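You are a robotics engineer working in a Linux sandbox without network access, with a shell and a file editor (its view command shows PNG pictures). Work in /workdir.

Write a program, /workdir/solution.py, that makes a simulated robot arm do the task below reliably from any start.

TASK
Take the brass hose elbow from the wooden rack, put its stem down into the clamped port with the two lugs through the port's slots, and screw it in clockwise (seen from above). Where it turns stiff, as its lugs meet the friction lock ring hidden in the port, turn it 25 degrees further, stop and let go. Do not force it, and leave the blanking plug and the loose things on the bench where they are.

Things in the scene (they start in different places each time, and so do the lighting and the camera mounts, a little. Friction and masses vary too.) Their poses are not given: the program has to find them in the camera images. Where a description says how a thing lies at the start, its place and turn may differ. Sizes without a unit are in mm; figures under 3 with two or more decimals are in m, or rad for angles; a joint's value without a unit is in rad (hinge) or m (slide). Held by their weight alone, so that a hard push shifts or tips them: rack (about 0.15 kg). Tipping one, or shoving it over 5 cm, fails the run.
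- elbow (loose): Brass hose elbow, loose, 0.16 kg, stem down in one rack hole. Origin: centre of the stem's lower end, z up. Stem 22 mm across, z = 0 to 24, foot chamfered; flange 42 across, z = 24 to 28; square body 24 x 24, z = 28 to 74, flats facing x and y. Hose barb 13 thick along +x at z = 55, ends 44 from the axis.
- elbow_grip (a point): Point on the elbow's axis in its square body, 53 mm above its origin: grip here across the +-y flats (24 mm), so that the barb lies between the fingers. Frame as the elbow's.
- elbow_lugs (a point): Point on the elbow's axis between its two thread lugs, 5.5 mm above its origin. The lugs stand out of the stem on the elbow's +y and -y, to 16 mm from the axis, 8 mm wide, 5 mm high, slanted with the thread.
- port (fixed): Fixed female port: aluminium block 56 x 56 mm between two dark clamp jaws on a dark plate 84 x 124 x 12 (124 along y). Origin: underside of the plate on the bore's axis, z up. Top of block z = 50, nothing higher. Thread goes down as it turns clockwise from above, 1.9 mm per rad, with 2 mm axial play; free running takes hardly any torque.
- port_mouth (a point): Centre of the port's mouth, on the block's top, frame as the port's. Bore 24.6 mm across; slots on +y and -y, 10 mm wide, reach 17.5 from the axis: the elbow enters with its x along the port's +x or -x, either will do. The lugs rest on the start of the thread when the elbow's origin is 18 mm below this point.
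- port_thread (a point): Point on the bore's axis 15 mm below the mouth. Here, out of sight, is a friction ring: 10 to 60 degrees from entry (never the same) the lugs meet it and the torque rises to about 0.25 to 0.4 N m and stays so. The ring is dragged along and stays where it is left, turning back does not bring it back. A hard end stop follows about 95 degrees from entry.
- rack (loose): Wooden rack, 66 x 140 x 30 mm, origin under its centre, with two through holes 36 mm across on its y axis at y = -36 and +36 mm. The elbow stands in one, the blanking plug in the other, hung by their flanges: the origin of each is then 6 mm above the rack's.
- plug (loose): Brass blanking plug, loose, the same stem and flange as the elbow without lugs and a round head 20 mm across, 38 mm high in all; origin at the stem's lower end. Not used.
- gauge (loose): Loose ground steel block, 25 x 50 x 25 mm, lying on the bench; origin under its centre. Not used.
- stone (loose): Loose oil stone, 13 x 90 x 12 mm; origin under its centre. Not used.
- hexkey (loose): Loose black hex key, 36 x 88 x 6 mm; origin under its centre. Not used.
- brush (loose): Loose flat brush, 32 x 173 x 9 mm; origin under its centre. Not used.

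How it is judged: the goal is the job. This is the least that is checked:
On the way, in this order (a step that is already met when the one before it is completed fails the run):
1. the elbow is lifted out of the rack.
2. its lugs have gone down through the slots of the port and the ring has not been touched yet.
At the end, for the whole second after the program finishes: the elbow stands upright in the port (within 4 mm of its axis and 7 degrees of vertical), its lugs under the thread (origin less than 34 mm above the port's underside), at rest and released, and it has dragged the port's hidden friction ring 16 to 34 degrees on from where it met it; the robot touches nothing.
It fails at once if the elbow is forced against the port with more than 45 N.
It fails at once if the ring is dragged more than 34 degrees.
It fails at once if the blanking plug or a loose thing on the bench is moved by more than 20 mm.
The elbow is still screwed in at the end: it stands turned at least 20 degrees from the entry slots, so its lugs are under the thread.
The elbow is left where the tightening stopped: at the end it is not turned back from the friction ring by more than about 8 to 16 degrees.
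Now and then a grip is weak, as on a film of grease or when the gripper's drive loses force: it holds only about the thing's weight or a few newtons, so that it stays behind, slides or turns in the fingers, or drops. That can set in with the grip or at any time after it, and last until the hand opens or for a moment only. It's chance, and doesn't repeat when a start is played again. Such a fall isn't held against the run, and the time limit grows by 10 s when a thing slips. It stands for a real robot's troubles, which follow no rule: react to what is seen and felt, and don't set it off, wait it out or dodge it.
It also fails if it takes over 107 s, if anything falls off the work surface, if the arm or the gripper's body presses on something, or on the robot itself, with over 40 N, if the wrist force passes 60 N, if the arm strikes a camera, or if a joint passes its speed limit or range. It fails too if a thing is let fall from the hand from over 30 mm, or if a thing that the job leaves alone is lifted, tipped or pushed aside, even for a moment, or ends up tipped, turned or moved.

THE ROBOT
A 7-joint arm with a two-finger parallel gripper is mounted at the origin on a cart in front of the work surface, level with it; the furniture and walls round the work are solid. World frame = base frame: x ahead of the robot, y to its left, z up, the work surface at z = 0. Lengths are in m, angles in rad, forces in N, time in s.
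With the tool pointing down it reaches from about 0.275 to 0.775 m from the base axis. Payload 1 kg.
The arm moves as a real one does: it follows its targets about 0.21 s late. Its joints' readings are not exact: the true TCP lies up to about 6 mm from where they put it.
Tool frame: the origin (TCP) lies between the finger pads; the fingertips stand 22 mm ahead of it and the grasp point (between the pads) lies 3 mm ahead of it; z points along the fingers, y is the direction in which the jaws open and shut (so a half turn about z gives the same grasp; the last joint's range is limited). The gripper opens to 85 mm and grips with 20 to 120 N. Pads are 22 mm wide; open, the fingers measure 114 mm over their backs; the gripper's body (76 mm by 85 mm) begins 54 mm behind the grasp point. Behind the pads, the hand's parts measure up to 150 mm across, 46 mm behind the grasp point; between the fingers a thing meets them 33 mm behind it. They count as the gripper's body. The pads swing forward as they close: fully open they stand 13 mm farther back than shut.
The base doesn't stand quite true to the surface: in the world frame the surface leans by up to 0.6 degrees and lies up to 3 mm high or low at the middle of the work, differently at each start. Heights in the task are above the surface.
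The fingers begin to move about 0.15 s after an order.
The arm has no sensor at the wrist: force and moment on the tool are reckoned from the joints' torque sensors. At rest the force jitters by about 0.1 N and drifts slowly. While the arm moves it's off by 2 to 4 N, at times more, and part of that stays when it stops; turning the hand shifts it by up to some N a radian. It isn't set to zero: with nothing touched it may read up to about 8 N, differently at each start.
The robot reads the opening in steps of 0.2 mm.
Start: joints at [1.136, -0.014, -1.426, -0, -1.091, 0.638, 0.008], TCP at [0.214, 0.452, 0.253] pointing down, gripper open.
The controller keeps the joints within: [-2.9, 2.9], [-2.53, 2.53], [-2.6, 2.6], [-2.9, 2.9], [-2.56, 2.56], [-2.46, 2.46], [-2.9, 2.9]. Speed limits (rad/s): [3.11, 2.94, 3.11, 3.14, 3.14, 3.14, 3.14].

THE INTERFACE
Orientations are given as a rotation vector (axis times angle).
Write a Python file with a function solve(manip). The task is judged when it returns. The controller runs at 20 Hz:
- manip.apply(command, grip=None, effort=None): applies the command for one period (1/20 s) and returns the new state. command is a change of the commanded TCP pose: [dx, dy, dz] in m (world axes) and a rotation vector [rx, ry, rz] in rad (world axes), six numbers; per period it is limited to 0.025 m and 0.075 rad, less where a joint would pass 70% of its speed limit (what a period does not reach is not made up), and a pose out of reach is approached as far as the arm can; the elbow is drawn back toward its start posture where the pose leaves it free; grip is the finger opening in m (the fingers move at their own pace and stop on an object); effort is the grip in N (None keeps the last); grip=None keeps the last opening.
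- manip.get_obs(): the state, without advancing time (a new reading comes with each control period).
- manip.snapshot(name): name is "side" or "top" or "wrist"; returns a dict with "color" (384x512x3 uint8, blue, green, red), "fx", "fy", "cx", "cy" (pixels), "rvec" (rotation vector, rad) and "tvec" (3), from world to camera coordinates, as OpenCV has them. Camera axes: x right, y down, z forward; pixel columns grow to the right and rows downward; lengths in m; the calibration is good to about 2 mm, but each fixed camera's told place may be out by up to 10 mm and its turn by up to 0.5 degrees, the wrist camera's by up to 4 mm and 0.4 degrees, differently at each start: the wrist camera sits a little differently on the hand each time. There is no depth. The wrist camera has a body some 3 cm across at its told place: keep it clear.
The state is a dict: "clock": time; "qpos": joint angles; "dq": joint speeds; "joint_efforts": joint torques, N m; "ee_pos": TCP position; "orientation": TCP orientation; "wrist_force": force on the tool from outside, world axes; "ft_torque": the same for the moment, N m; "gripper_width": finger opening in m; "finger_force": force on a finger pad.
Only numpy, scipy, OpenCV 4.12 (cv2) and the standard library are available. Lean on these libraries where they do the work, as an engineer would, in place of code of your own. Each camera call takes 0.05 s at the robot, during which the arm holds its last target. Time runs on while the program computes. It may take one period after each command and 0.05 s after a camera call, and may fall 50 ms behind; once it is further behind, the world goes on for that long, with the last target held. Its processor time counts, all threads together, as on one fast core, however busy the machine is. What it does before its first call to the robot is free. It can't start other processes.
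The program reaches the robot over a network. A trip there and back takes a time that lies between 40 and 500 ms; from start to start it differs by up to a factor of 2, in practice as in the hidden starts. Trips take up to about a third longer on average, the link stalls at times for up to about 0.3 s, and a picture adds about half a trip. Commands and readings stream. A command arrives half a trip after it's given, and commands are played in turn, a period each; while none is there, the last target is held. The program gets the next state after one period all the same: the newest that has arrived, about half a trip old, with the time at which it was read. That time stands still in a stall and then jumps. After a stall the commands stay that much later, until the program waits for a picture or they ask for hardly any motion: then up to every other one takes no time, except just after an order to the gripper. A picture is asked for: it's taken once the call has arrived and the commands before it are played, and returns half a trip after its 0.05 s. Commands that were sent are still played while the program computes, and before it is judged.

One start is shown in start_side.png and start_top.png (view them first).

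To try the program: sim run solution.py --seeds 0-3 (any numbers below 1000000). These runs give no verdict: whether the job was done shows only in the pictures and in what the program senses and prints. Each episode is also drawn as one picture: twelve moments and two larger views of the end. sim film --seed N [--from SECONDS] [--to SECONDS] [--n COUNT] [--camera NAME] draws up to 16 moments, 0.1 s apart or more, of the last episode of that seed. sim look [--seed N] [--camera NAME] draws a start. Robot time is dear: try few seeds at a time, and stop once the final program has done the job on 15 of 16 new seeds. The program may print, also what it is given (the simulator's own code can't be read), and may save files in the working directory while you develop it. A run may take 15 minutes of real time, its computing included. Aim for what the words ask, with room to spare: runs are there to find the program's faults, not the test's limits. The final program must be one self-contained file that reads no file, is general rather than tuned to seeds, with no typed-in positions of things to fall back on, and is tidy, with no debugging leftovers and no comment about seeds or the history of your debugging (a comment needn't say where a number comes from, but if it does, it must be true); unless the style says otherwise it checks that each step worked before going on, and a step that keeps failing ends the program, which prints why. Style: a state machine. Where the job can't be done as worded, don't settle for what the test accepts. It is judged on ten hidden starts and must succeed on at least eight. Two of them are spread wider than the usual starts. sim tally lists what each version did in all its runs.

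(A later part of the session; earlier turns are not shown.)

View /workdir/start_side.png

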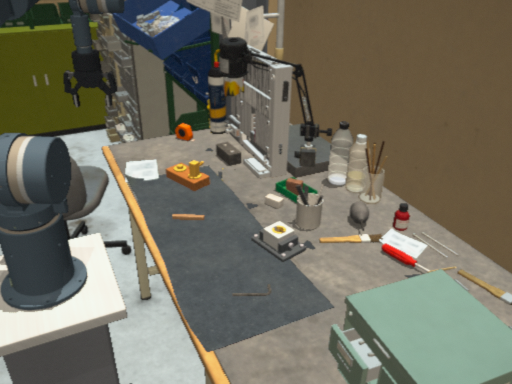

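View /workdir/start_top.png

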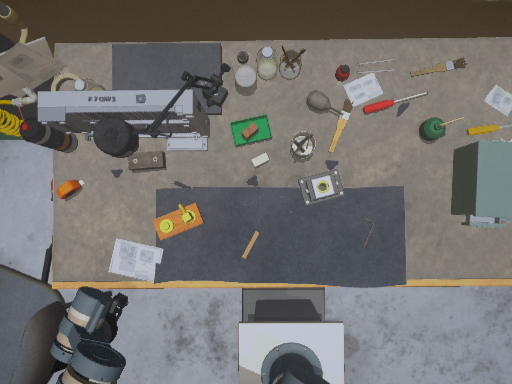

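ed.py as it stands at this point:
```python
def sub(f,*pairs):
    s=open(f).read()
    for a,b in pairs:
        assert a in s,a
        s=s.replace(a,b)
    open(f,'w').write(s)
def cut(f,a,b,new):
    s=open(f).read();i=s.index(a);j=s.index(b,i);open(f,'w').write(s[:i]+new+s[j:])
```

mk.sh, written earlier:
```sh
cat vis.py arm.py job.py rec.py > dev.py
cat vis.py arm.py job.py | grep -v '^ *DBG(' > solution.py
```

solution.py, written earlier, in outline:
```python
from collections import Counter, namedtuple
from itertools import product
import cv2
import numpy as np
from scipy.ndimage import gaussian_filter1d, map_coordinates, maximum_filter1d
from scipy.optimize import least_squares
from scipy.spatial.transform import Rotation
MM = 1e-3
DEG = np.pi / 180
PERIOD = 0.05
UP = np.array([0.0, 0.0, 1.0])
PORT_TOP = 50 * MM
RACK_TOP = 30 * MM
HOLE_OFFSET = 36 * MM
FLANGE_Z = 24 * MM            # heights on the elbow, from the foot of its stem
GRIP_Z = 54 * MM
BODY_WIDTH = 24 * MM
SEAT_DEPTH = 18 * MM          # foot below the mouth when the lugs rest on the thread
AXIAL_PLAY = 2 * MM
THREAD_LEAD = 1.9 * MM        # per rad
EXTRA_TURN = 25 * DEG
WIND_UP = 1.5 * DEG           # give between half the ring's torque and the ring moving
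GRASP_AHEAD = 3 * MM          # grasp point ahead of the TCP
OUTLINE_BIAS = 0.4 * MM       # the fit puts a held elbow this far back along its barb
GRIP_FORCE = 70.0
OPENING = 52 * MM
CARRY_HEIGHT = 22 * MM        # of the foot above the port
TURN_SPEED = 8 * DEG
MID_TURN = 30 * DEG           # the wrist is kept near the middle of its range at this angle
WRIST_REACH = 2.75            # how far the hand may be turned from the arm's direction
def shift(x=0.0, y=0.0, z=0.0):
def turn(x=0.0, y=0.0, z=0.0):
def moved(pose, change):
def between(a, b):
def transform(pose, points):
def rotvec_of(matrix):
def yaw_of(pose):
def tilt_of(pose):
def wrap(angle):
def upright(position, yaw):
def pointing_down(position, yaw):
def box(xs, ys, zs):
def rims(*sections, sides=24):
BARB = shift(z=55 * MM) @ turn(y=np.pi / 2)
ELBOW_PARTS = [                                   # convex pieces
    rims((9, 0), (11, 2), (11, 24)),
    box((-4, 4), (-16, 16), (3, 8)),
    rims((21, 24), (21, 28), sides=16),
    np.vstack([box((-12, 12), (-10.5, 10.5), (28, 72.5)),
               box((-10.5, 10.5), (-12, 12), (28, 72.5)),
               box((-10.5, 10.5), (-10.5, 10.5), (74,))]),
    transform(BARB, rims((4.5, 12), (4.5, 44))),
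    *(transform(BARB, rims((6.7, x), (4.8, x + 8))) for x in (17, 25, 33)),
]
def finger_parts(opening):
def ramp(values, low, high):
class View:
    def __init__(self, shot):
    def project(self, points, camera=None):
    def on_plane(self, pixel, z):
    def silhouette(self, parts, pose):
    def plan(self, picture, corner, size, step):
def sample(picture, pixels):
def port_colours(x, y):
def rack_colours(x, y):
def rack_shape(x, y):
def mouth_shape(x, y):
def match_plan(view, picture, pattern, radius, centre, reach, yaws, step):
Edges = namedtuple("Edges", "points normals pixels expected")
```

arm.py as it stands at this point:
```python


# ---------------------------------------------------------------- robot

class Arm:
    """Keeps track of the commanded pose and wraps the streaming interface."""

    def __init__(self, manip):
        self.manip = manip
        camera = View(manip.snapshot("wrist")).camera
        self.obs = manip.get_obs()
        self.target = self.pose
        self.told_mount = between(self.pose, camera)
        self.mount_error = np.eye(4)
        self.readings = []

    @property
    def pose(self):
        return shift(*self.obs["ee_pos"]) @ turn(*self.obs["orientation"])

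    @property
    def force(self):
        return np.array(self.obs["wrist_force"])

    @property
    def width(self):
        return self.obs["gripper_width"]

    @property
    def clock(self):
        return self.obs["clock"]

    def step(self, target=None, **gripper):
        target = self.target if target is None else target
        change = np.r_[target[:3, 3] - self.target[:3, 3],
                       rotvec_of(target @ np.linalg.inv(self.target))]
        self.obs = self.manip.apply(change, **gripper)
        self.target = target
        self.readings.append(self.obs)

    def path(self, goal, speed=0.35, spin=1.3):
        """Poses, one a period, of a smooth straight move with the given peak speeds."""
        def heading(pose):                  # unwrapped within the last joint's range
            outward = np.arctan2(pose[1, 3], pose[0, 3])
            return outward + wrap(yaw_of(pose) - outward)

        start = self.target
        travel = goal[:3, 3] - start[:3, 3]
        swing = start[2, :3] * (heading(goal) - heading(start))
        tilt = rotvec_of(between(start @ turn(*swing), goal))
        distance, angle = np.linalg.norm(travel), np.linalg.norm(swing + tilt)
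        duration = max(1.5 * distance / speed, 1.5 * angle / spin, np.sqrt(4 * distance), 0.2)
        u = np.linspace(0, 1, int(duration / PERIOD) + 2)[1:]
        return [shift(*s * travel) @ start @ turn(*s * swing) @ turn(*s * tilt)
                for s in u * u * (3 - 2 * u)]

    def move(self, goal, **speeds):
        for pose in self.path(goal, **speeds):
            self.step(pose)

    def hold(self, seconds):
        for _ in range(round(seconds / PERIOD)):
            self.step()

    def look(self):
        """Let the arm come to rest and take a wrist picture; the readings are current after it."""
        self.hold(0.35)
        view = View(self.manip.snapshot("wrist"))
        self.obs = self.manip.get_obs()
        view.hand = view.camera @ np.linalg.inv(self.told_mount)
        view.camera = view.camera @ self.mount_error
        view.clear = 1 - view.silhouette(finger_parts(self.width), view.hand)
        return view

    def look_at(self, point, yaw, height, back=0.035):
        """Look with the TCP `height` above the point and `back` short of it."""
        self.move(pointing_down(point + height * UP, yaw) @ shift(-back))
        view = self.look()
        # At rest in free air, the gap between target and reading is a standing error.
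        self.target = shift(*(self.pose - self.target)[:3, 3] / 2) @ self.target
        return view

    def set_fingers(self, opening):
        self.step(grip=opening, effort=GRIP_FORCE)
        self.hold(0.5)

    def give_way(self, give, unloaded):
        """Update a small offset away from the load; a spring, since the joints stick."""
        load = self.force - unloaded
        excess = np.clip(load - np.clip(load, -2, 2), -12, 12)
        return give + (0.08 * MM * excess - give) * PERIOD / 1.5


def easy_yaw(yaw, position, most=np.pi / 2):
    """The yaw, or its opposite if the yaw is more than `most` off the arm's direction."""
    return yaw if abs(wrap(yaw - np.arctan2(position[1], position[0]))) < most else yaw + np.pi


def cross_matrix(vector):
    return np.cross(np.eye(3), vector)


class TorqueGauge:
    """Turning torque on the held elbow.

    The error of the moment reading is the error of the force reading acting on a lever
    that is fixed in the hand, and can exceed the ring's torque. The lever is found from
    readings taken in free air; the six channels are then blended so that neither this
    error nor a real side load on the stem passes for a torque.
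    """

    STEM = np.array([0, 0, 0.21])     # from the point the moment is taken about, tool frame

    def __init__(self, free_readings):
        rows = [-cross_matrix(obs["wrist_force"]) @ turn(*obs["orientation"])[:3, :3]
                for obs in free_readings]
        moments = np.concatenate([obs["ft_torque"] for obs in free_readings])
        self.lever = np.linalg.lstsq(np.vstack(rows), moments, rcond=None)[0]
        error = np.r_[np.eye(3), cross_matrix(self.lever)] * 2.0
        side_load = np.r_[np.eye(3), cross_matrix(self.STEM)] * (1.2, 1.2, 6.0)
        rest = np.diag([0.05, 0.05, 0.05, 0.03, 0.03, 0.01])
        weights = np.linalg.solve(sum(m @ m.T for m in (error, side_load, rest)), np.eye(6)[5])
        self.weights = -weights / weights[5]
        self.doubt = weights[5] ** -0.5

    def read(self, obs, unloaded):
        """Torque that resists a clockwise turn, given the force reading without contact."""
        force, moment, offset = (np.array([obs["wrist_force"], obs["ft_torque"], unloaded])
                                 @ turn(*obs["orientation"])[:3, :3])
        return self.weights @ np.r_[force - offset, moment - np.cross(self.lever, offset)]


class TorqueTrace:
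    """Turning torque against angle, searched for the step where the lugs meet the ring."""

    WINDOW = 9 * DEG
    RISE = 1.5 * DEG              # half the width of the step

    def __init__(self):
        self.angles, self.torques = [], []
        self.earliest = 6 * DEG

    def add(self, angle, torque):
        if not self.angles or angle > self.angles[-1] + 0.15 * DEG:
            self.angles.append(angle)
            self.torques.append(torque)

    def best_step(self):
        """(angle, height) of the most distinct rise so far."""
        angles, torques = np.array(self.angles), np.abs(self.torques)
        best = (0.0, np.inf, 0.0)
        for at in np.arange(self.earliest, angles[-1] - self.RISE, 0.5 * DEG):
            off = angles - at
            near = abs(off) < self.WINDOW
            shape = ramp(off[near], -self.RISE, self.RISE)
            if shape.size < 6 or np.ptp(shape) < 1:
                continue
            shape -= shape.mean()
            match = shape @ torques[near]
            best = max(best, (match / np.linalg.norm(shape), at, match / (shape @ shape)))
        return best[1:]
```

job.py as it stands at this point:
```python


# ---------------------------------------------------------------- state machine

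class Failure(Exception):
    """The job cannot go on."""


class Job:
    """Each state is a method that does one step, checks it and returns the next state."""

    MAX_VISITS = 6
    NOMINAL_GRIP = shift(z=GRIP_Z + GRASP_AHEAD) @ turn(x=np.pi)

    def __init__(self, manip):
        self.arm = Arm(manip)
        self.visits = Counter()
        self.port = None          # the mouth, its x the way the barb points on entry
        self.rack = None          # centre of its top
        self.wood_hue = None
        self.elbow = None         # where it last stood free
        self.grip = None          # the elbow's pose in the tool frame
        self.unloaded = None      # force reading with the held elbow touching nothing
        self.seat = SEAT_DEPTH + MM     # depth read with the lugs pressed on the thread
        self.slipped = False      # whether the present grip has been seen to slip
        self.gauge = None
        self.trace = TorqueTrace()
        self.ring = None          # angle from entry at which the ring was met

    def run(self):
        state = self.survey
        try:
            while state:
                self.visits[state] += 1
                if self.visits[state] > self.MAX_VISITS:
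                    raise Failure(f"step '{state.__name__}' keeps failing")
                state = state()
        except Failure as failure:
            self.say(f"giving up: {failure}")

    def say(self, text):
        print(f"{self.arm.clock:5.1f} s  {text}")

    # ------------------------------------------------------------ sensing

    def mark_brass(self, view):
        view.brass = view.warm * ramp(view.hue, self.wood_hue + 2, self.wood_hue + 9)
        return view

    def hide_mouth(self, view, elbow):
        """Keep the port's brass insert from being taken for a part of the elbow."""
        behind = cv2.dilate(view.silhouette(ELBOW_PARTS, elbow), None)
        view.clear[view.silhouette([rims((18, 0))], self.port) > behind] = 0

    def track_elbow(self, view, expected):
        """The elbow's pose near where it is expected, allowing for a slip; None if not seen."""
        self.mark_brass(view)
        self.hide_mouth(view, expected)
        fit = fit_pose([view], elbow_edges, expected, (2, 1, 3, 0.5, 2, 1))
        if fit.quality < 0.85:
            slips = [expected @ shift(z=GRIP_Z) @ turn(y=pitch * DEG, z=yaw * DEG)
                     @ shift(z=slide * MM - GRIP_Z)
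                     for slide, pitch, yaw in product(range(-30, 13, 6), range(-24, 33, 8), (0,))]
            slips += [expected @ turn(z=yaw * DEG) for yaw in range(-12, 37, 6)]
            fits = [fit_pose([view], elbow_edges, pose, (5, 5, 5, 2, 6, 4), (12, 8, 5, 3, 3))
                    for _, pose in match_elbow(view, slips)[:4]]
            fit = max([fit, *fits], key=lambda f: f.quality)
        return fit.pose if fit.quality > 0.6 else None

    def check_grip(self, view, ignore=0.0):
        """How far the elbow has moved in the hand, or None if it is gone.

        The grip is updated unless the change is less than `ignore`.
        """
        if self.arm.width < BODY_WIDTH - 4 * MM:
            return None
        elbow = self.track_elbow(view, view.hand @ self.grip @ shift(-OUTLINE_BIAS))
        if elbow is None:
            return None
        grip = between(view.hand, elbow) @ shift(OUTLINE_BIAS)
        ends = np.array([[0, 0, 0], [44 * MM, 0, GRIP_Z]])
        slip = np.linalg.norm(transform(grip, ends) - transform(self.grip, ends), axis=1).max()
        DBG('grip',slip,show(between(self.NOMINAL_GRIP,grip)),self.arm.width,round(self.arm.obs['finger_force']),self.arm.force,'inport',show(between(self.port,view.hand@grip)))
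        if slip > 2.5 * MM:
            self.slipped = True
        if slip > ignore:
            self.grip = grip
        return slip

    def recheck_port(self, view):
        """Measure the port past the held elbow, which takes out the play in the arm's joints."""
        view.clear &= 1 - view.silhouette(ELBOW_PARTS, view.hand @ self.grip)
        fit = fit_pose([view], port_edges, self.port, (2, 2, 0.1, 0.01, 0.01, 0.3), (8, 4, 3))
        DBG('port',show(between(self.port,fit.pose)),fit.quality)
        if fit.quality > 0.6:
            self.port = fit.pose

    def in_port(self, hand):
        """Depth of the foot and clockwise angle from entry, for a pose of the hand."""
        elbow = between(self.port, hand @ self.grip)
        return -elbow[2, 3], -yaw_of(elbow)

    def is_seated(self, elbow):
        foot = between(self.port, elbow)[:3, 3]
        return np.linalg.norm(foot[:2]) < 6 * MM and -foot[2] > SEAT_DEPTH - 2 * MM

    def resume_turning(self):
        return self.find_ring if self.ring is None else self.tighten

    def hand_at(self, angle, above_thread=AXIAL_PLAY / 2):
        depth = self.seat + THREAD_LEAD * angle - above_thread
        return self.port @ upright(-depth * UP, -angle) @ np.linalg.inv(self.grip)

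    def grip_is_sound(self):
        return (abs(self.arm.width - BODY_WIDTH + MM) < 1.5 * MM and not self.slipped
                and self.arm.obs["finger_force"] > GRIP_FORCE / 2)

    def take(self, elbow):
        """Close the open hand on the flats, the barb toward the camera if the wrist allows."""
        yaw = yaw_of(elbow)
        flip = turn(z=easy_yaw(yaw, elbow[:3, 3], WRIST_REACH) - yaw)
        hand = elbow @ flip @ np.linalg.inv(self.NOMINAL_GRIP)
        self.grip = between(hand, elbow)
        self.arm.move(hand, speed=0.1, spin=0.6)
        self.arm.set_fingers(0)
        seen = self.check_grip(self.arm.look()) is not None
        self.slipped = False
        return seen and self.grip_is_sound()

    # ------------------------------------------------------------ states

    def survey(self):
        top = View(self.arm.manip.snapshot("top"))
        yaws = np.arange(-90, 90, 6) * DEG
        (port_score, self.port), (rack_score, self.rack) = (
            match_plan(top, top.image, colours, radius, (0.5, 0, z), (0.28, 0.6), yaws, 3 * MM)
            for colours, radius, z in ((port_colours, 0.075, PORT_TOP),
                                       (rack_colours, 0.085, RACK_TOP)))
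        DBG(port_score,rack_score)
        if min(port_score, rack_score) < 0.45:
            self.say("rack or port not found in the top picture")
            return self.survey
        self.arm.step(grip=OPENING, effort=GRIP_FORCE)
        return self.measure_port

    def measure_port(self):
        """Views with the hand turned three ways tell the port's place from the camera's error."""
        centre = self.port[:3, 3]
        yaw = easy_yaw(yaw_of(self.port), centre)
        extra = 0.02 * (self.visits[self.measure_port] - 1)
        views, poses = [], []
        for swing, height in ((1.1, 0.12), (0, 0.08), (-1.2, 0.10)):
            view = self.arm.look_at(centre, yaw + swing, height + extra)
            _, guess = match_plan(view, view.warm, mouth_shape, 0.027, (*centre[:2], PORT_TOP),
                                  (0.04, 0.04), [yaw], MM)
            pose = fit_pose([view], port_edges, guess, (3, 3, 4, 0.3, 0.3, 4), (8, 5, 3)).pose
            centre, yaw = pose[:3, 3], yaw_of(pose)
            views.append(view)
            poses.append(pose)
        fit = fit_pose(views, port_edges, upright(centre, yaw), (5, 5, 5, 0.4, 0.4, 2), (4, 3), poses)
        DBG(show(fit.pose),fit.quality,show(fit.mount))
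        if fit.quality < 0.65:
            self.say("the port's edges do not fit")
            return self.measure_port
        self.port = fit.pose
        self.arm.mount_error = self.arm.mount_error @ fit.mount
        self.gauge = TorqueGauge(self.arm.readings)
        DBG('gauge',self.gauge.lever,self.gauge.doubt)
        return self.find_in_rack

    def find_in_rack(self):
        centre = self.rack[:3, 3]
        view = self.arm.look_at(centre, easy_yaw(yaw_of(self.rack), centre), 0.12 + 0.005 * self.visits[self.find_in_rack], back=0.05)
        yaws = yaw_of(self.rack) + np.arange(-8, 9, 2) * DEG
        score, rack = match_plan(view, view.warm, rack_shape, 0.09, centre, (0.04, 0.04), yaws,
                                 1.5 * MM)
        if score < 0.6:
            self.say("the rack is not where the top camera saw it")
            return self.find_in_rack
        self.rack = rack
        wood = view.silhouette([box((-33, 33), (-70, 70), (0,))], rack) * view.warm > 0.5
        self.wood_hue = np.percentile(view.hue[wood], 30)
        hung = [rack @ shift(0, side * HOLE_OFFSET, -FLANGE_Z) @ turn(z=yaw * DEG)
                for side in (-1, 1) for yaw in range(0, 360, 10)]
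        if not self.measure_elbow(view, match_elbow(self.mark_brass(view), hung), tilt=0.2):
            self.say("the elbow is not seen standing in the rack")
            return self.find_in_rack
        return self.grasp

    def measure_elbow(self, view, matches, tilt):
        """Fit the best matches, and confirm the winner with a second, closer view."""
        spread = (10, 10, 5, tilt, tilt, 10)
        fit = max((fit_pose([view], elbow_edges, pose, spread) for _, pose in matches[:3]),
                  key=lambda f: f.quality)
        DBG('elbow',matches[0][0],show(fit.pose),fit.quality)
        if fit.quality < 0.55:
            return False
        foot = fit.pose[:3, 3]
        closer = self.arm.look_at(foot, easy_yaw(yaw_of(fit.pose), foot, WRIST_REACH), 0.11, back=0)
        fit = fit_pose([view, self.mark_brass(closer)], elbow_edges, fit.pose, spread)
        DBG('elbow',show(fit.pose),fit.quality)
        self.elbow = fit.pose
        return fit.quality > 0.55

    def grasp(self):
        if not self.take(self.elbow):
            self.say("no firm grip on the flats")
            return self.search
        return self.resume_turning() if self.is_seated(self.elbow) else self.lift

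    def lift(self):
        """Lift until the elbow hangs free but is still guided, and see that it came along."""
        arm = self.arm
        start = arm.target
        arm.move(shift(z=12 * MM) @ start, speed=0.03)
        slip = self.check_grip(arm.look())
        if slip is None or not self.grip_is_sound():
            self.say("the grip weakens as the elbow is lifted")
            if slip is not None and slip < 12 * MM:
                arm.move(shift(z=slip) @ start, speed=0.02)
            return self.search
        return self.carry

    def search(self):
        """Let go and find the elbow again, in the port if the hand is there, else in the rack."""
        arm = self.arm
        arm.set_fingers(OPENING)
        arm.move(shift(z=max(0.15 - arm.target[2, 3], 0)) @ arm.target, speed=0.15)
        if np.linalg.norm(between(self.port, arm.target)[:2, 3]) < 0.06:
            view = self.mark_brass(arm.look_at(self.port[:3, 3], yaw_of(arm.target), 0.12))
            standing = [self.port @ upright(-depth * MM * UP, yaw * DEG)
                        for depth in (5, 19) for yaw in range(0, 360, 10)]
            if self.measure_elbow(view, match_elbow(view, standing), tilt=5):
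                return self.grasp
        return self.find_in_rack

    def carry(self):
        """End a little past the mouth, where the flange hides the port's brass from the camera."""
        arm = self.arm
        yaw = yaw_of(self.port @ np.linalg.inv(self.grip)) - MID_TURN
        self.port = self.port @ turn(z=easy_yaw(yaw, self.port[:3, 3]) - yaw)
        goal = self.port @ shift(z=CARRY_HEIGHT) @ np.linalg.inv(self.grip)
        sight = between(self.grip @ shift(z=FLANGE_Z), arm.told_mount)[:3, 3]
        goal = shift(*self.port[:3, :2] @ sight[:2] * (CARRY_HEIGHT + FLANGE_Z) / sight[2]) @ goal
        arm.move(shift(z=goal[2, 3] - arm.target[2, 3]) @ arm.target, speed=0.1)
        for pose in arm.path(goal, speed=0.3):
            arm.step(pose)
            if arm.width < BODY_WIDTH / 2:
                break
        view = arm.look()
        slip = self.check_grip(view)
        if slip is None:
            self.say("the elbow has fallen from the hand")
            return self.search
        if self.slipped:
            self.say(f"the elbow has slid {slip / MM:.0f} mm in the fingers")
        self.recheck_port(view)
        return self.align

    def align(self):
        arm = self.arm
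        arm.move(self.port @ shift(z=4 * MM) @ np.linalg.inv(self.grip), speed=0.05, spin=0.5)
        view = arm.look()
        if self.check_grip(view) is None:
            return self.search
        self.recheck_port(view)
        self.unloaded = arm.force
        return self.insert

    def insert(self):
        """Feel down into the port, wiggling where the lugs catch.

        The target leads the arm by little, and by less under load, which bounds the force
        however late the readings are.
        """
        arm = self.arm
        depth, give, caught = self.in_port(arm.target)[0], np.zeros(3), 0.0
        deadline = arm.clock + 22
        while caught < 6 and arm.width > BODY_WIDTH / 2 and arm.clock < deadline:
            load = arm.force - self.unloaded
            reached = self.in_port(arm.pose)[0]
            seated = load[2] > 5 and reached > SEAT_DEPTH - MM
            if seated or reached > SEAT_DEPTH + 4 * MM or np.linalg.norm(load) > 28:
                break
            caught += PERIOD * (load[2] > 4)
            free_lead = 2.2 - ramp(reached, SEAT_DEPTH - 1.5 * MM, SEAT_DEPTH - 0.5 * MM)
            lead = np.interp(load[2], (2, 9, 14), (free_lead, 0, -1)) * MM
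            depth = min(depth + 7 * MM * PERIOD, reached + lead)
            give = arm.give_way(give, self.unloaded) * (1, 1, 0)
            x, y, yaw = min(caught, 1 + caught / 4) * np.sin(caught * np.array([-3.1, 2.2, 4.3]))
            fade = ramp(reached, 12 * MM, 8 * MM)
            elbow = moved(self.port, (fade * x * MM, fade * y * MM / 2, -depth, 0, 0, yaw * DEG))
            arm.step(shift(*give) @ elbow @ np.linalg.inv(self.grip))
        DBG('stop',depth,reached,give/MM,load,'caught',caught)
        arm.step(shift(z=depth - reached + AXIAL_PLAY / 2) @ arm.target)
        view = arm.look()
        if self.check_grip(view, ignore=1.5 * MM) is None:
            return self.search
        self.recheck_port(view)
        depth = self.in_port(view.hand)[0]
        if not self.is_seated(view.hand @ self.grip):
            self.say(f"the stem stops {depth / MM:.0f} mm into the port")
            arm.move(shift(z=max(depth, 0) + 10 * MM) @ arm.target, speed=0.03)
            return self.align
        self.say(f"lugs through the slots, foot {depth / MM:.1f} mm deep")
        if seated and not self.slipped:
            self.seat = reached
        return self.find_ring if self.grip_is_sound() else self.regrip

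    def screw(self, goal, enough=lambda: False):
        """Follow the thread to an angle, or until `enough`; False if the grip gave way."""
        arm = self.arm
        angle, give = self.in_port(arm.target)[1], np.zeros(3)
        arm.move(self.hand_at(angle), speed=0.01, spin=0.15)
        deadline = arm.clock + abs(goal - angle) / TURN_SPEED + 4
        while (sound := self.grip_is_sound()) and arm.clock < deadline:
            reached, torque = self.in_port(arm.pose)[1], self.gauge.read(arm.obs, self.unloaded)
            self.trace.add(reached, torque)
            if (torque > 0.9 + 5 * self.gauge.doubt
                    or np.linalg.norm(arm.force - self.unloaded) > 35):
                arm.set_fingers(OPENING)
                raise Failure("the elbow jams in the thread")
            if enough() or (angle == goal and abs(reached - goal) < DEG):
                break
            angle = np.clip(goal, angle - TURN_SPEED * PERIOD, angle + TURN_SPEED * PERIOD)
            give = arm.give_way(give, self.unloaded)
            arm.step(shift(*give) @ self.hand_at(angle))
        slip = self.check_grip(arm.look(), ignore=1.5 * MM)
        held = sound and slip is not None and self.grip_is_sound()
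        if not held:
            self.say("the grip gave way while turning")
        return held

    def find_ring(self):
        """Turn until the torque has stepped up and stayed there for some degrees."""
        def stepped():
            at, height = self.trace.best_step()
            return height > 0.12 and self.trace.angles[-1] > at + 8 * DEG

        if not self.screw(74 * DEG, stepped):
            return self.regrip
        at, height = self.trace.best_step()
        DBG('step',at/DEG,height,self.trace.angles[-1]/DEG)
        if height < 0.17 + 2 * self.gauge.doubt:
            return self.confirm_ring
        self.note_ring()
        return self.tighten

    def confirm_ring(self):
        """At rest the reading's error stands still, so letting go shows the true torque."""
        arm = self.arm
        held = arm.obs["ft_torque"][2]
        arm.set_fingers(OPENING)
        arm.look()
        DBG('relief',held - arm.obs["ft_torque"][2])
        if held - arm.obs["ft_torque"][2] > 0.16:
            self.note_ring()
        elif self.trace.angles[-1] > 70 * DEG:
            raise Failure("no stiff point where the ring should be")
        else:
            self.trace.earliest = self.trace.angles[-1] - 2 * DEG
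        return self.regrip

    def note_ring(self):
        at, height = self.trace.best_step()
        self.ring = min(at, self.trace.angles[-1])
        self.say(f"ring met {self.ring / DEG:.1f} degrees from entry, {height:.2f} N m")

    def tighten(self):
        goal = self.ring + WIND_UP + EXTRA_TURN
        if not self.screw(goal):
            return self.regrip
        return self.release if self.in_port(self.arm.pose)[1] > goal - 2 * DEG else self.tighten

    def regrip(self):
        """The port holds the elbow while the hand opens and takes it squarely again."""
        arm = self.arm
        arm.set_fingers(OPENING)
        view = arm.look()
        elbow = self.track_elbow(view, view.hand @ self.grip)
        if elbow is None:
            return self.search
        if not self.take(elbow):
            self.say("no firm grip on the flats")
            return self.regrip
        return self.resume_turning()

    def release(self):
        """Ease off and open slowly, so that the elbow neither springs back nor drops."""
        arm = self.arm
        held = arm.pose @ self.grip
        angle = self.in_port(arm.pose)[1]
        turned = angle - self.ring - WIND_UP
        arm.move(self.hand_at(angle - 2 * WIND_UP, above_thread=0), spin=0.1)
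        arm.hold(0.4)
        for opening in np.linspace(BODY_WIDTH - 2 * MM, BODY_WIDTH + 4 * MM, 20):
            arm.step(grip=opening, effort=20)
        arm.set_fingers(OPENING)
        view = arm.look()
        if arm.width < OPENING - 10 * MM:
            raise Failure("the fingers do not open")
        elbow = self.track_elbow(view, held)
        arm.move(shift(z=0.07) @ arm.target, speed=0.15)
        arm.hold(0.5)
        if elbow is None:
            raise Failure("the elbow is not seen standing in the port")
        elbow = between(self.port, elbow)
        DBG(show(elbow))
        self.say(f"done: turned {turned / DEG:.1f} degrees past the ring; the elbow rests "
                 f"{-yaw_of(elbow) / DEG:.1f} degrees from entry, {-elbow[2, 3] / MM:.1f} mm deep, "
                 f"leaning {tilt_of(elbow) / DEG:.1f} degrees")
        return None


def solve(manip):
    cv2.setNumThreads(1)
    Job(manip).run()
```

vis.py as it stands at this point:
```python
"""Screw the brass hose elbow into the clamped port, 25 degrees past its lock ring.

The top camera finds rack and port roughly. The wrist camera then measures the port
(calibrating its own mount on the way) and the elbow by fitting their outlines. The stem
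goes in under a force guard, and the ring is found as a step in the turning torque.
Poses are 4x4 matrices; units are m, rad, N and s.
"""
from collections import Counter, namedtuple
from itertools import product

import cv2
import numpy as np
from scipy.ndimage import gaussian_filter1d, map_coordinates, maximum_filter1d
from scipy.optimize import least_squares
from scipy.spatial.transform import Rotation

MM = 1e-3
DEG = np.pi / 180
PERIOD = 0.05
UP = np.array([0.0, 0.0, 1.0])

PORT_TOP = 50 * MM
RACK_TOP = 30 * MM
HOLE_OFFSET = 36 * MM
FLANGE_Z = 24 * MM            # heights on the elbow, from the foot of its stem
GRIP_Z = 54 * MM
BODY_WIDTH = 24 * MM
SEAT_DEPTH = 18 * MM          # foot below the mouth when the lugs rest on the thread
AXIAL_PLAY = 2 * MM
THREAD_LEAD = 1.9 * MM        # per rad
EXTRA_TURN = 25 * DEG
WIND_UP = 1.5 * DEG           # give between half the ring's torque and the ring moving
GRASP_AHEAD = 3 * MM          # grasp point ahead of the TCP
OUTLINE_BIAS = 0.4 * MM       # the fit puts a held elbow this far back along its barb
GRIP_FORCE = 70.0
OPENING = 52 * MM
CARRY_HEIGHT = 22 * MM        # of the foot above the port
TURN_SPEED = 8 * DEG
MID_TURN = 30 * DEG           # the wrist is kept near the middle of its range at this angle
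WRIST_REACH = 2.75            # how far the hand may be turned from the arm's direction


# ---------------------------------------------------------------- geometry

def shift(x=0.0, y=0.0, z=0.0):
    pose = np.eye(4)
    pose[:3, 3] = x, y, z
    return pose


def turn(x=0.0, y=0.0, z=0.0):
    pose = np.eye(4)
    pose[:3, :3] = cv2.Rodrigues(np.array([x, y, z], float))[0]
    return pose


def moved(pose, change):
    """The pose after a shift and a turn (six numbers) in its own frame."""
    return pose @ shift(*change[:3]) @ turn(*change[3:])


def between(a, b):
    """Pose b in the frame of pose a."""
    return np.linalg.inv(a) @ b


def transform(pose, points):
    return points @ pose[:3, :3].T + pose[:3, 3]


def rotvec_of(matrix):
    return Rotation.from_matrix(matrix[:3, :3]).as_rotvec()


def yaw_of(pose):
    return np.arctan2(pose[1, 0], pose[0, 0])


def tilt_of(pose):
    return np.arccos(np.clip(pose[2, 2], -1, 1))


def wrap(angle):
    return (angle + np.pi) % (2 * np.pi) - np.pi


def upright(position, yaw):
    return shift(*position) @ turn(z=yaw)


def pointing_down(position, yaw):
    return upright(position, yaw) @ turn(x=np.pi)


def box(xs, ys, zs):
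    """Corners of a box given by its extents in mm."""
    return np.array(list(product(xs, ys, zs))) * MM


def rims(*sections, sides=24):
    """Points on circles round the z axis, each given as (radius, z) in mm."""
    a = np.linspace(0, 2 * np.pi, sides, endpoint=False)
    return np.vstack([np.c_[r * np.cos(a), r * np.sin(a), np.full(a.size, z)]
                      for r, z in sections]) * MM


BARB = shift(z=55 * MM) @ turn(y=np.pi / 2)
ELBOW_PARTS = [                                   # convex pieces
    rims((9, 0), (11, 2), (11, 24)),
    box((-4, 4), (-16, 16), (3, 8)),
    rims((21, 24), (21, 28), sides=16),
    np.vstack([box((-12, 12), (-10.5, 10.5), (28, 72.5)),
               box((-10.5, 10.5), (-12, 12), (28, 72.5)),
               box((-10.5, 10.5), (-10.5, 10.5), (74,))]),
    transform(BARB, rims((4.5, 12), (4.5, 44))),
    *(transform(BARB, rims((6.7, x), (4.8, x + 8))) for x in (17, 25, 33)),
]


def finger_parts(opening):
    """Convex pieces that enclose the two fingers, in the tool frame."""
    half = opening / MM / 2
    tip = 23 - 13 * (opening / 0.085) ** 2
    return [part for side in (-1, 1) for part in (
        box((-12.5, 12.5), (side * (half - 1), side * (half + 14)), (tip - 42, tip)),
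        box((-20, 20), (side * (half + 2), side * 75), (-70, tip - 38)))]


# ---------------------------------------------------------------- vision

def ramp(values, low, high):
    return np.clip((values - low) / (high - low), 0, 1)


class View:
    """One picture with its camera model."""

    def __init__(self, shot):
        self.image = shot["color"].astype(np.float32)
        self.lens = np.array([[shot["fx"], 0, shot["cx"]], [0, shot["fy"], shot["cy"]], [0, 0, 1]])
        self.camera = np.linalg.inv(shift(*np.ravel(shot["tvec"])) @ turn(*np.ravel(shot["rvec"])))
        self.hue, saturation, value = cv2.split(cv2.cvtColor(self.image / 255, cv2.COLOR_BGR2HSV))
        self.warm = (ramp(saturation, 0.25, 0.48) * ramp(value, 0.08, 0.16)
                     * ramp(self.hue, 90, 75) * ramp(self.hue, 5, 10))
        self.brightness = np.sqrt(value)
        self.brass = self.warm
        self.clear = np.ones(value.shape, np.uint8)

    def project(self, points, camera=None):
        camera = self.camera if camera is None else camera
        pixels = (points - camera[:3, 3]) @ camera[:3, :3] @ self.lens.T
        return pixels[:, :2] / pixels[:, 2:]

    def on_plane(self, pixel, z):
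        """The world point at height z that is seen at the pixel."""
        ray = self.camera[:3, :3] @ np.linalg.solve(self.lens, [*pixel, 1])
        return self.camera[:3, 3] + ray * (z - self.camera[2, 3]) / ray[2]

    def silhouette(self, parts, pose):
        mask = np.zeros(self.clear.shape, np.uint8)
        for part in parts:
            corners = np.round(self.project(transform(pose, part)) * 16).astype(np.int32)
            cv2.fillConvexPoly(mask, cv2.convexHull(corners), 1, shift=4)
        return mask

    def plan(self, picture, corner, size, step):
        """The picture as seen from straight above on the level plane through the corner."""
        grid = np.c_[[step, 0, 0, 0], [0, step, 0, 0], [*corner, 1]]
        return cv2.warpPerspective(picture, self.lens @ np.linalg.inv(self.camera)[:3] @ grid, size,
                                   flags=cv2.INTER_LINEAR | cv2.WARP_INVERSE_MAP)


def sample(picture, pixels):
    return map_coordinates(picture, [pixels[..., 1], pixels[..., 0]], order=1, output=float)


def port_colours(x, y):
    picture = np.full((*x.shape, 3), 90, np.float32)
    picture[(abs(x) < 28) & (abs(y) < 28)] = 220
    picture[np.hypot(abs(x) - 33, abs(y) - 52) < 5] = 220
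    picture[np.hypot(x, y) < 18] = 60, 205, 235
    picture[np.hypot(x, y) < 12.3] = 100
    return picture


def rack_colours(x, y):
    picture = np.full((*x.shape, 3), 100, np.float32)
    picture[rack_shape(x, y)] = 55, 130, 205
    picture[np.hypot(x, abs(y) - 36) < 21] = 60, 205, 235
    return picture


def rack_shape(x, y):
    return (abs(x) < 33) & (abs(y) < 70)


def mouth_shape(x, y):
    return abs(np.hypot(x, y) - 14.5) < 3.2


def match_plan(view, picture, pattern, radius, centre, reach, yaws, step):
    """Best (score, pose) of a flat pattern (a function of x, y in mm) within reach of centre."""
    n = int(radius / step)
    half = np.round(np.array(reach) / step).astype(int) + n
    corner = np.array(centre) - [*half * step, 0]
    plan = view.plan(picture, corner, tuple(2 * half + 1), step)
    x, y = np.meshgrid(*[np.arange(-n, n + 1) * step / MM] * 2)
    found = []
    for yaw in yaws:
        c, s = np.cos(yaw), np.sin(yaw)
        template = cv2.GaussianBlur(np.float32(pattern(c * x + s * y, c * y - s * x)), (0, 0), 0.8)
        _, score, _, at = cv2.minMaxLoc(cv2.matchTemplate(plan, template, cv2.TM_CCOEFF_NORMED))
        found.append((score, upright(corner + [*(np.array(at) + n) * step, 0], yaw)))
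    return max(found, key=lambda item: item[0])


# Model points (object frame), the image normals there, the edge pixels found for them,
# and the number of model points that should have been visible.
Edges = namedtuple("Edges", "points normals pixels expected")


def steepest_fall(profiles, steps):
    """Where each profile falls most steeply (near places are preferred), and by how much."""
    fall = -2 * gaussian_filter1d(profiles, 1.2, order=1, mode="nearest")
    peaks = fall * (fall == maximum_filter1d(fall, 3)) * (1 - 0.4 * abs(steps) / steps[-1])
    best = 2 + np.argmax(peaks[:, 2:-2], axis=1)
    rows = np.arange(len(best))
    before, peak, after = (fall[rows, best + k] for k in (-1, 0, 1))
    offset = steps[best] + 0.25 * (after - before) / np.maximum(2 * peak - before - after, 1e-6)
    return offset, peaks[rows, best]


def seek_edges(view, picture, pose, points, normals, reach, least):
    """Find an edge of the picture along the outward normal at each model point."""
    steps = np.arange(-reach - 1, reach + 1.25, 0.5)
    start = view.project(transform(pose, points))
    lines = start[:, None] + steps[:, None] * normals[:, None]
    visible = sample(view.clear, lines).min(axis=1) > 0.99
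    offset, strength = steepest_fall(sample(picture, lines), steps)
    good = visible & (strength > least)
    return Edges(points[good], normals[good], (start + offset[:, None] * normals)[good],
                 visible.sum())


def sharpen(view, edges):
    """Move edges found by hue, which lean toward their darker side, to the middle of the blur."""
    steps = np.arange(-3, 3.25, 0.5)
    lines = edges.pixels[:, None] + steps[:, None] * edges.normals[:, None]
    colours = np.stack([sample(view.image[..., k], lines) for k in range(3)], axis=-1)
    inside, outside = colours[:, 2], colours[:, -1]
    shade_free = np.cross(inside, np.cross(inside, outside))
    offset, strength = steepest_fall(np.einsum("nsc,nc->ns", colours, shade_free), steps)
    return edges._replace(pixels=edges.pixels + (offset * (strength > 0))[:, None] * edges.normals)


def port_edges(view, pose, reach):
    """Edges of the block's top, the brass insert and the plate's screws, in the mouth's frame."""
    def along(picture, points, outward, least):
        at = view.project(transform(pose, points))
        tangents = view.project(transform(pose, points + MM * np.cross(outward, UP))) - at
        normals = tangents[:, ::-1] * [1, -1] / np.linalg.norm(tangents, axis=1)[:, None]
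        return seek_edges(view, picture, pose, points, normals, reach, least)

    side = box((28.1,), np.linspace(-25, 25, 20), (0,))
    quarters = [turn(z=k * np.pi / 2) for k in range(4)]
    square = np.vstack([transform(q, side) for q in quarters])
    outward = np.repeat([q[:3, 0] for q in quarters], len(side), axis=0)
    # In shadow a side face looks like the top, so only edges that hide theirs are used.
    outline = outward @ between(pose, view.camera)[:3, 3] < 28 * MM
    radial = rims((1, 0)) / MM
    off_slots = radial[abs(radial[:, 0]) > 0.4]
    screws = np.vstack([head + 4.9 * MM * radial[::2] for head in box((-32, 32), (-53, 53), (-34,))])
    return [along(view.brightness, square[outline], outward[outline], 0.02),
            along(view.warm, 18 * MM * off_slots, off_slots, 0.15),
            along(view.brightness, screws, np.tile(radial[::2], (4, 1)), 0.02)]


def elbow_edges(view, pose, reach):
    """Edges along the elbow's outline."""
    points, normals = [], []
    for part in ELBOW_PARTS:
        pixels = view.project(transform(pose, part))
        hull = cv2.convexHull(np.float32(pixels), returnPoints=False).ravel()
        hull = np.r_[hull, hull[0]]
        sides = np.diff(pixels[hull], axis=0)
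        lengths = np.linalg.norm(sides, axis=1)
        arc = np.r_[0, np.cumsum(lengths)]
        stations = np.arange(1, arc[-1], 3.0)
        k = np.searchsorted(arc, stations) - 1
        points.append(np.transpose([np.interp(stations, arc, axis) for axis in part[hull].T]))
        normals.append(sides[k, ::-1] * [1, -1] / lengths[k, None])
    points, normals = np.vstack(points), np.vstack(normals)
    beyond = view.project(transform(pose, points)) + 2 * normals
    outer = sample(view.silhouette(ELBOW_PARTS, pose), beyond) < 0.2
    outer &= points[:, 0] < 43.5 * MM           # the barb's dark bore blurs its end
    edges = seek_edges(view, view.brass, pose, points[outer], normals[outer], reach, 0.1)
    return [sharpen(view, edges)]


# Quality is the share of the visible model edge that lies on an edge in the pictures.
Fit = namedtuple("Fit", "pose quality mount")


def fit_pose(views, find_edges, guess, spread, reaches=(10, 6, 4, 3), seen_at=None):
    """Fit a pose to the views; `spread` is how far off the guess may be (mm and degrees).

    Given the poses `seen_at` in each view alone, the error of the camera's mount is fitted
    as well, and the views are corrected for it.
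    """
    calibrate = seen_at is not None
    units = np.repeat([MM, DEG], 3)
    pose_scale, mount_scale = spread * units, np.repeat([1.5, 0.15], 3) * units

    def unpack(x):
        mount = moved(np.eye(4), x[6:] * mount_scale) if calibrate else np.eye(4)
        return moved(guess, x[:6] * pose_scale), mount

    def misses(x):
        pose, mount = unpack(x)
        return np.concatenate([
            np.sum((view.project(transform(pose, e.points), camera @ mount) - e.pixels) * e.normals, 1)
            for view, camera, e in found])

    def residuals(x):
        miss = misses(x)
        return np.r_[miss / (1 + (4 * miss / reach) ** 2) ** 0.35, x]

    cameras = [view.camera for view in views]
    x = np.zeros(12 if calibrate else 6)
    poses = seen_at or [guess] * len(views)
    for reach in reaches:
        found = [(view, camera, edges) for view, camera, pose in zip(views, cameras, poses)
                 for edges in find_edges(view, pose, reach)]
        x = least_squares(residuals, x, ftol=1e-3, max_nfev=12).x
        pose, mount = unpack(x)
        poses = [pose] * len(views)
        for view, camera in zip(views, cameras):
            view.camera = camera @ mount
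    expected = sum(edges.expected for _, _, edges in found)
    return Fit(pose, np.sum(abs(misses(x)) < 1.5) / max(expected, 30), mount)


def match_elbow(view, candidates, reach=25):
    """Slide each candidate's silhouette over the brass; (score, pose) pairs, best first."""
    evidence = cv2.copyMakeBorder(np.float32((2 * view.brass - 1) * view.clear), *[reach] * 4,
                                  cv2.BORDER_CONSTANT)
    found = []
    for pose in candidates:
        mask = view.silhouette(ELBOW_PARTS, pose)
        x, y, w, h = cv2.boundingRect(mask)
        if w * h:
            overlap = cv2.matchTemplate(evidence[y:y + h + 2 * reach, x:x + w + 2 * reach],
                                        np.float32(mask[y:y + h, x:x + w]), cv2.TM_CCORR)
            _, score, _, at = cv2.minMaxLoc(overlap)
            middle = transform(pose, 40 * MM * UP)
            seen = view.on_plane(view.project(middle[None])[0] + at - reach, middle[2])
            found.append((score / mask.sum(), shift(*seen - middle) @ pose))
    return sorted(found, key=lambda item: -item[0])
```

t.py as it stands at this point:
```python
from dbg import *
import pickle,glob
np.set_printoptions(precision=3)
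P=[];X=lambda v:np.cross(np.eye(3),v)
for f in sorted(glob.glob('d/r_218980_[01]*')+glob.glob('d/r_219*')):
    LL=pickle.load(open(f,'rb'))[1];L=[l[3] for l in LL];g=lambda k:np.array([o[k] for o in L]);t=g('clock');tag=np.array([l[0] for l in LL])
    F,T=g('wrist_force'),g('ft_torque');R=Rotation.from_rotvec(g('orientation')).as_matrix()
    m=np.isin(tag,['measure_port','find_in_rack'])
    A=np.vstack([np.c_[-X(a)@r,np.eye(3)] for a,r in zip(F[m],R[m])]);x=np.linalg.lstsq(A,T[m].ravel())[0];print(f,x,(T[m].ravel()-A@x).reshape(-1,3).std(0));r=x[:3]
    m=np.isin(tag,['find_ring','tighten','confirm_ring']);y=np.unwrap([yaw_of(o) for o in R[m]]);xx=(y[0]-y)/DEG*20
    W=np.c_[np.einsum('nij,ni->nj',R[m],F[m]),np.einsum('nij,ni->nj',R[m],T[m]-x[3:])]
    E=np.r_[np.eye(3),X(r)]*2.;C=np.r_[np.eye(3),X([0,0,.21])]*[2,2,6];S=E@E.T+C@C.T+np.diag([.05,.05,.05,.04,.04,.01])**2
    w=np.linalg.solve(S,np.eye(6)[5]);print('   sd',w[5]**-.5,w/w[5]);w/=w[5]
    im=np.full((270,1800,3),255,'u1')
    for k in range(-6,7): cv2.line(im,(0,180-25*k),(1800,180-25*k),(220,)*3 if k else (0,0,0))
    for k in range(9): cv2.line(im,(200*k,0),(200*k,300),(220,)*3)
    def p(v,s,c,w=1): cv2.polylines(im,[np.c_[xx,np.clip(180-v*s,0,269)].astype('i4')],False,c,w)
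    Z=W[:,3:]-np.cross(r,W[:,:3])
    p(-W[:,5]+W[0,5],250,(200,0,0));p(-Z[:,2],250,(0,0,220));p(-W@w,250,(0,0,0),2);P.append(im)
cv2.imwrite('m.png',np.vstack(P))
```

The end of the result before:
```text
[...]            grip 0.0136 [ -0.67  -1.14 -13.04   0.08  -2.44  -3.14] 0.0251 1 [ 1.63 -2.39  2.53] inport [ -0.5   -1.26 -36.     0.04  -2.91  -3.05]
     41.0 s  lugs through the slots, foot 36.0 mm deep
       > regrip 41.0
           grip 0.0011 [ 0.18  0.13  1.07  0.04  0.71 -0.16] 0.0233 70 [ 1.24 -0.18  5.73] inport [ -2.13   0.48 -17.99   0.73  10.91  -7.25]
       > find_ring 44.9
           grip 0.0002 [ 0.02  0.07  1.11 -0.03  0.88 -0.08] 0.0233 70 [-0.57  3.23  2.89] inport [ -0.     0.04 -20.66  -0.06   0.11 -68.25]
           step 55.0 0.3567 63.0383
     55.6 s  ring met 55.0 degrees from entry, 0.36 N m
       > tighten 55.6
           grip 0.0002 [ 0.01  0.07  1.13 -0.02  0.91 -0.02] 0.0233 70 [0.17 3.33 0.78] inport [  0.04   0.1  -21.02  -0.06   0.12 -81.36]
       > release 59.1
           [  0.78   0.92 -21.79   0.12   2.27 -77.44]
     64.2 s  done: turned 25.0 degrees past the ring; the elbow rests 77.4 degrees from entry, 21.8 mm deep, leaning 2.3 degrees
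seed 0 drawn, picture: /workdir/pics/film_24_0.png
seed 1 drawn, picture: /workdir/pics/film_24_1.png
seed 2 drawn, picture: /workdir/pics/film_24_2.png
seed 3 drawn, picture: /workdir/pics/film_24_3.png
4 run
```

```bash
cd /workdir; python3 - <<'E'
from ed import *
cut('arm.py','    def step','    def path','''    def step(self, target=None, **gripper):
        """One period toward the target, never asking for more than the controller grants."""
        target = self.target if target is None else target
        travel = target[:3, 3] - self.target[:3, 3]
        twist = rotvec_of(between(self.target, target))
        share = 1 / max(1, np.linalg.norm(travel) / 0.02, np.linalg.norm(twist) / 0.07)
        self.obs = self.manip.apply(share * np.r_[travel, self.target[:3, :3] @ twist], **gripper)
        self.target = shift(*share * travel) @ self.target @ turn(*share * twist)
        self.readings.append(self.obs)

''')
sub('arm.py',("self.target = shift(*(self.pose - self.target)[:3, 3] / 2) @ self.target","self.target = shift(*(self.target - self.pose)[:3, 3] / 2) @ self.pose"),
("self.angles, self.torques = [], []","self.angles, self.torques = [0.0], [0.0]"),("if not self.angles or angle","if angle"),
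("    def best_step",'''    def add_free_run(self, angle):
        """The elbow has run down the thread by its own weight, so without torque."""
        for at in np.arange(self.angles[-1], angle, 0.4 * DEG):
            self.add(at, 0.0)

    def best_step'''))
sub('job.py',("GRIP_FORCE / 2)","0.7 * GRIP_FORCE)"),("angle - 2 * WIND_UP","angle - 1.5 * WIND_UP"),
("        self.grip = between(hand, elbow)\n","        self.grip = between(hand, elbow)\n        self.unloaded = self.arm.force - ELBOW_WEIGHT * UP\n"),
("        return self.find_ring if self.ring is None else self.tighten\n","""        if self.ring is not None:
            return self.tighten
        self.trace.add_free_run(self.in_port(self.arm.pose)[1] - DEG)
        return self.find_ring
"""),
('''        if self.check_grip(view) is None:
            return self.search
        self.recheck_port(view)
        self.unloaded''','''        slip = self.check_grip(view)
        if slip is None:
            self.say("the elbow has fallen from the hand")
            return self.search
        if slip > SLIP:
            return self.regrip if self.is_seated(view.hand @ self.grip) else self.align
        self.recheck_port(view)
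        self.unloaded'''),("slip > 2.5 * MM","slip > SLIP"))
sub('vis.py',("SEAT_DEPTH =","ELBOW_WEIGHT = 1.6\nSEAT_DEPTH ="),("OPENING =","SLIP = 2.5 * MM               # more movement in the fingers than this is a slip\nOPENING ="))
cut('job.py','            slips = [expected','            fit = max([fit','''            slips = [expected @ shift(z=GRIP_Z) @ turn(y=pitch * DEG) @ shift(z=slide * MM - GRIP_Z)
                     for slide, pitch in product(range(-30, 13, 6), range(-24, 33, 8))]
            twists = [expected @ turn(z=yaw * DEG) @ turn(y=lean * DEG)
                      for yaw, lean in product(range(-42, 31, 6), (0, 5, 10))]
            fits = [fit_pose([view], elbow_edges, pose, (5, 5, 5, 2, 6, 4), (12, 8, 5, 3, 3))
                    for group in (slips, twists) for _, pose in match_elbow(view, group)[:3]]
''')
cut('job.py','        while (sound :=','            angle = np.clip(goal','''        sound = True
        while arm.clock < deadline:
            reached, torque = self.in_port(arm.pose)[1], self.gauge.read(arm.obs, self.unloaded)
            if self.grip_is_sound():
                self.trace.add(reached, torque)
            else:
                sound = False
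            if (torque > 0.9 + 5 * self.gauge.doubt
                    or np.linalg.norm(arm.force - self.unloaded) > 35):
                arm.set_fingers(OPENING)
                raise Failure("the elbow jams in the thread")
            if angle != goal and (not sound or enough()):
                goal = angle
            if angle == goal and abs(reached - goal) < DEG:
                break
''')
E
sh mk.sh
cat > t.py <<'E'
from solution import *
import pickle,glob,sys
rng=np.random.default_rng(0);X=cross_matrix;D=[]
for f in sorted(glob.glob('d/r_2192*')+glob.glob('d/r_2198*')+glob.glob('d/r_2199*')):
    LL=pickle.load(open(f,'rb'))[1];G=TorqueGauge([l[3] for l in LL if l[0]=='measure_port'])
    if G.lever[2]>.12: continue
    F0=[l[3] for l in LL if l[0]=='insert'][0]['wrist_force'];L=[l[3] for l in LL if l[0] in('find_ring','tighten')]
    S=[]
    for o in L:
        R=turn(*o['orientation'])[:3,:3];F=o['wrist_force']@R;Z=o['ft_torque']@R-np.cross(G.lever,F);A=X(G.STEM-G.lever);fz=((o['wrist_force']-F0)@R)[2]+1.6
        c=np.linalg.solve(A[:2,:2],Z[:2]-A[:2,2]*fz);S.append((o,R,F-np.r_[c,fz]))
    y=np.unwrap([yaw_of(s[1]) for s in S]);y=y[0]-y;tr=TorqueTrace()
    for a,o in zip(y,L): tr.add(a,G.read(o,F0))
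    D.append((G.lever,F0,S,y,tr.best_step()[0]))
print([round(d[-1]/DEG,1) for d in D])
out=[]
for k in range(250):
    r0,F0,S,y,true=D[k%len(D)];r=rng.normal([0,0,.12],.1);G=TorqueGauge([dict(wrist_force=f,orientation=np.zeros(3),ft_torque=np.cross(r,f)) for f in np.eye(3)]);tr=TorqueTrace();n=0;stop=None;res=np.nan
    for i,(a,(o,R,e)) in enumerate(zip(y,S)):
        tr.add(a,G.read(dict(o,ft_torque=o['ft_torque']+R@np.cross(r-r0,e)),F0))
        if i%3: continue
        at,h=tr.best_step()
        if stop is None and h>.12 and a>at+8*DEG: stop=min(a+4*DEG,y.max()-DEG)
        if stop and a>stop:
            if h>.17+2*G.doubt: res=at;break
            n+=1
            if a>true: res=at;break
            stop=None;tr.earliest=a-2*DEG
    out.append((*r,G.doubt,n,(res-true)/DEG))
out=np.array(out);np.set_printoptions(precision=3,suppress=True);print(np.nanpercentile(abs(out[:,-1]),[50,90,99]),np.bincount(out[:,4].astype(int)));print(out[~(abs(out[:,-1])<4)])
E
python3 t.py
```

```text
[np.float64(12.5), np.float64(11.5), np.float64(55.0), np.float64(36.0)]
[0.    0.5   1.265] [211  39]
[[ 0.165  0.092  0.227  0.17   0.       nan]
 [-0.138  0.2    0.215  0.247  1.    -5.5  ]
 [ 0.098 -0.036  0.195  0.097  0.       nan]]
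```

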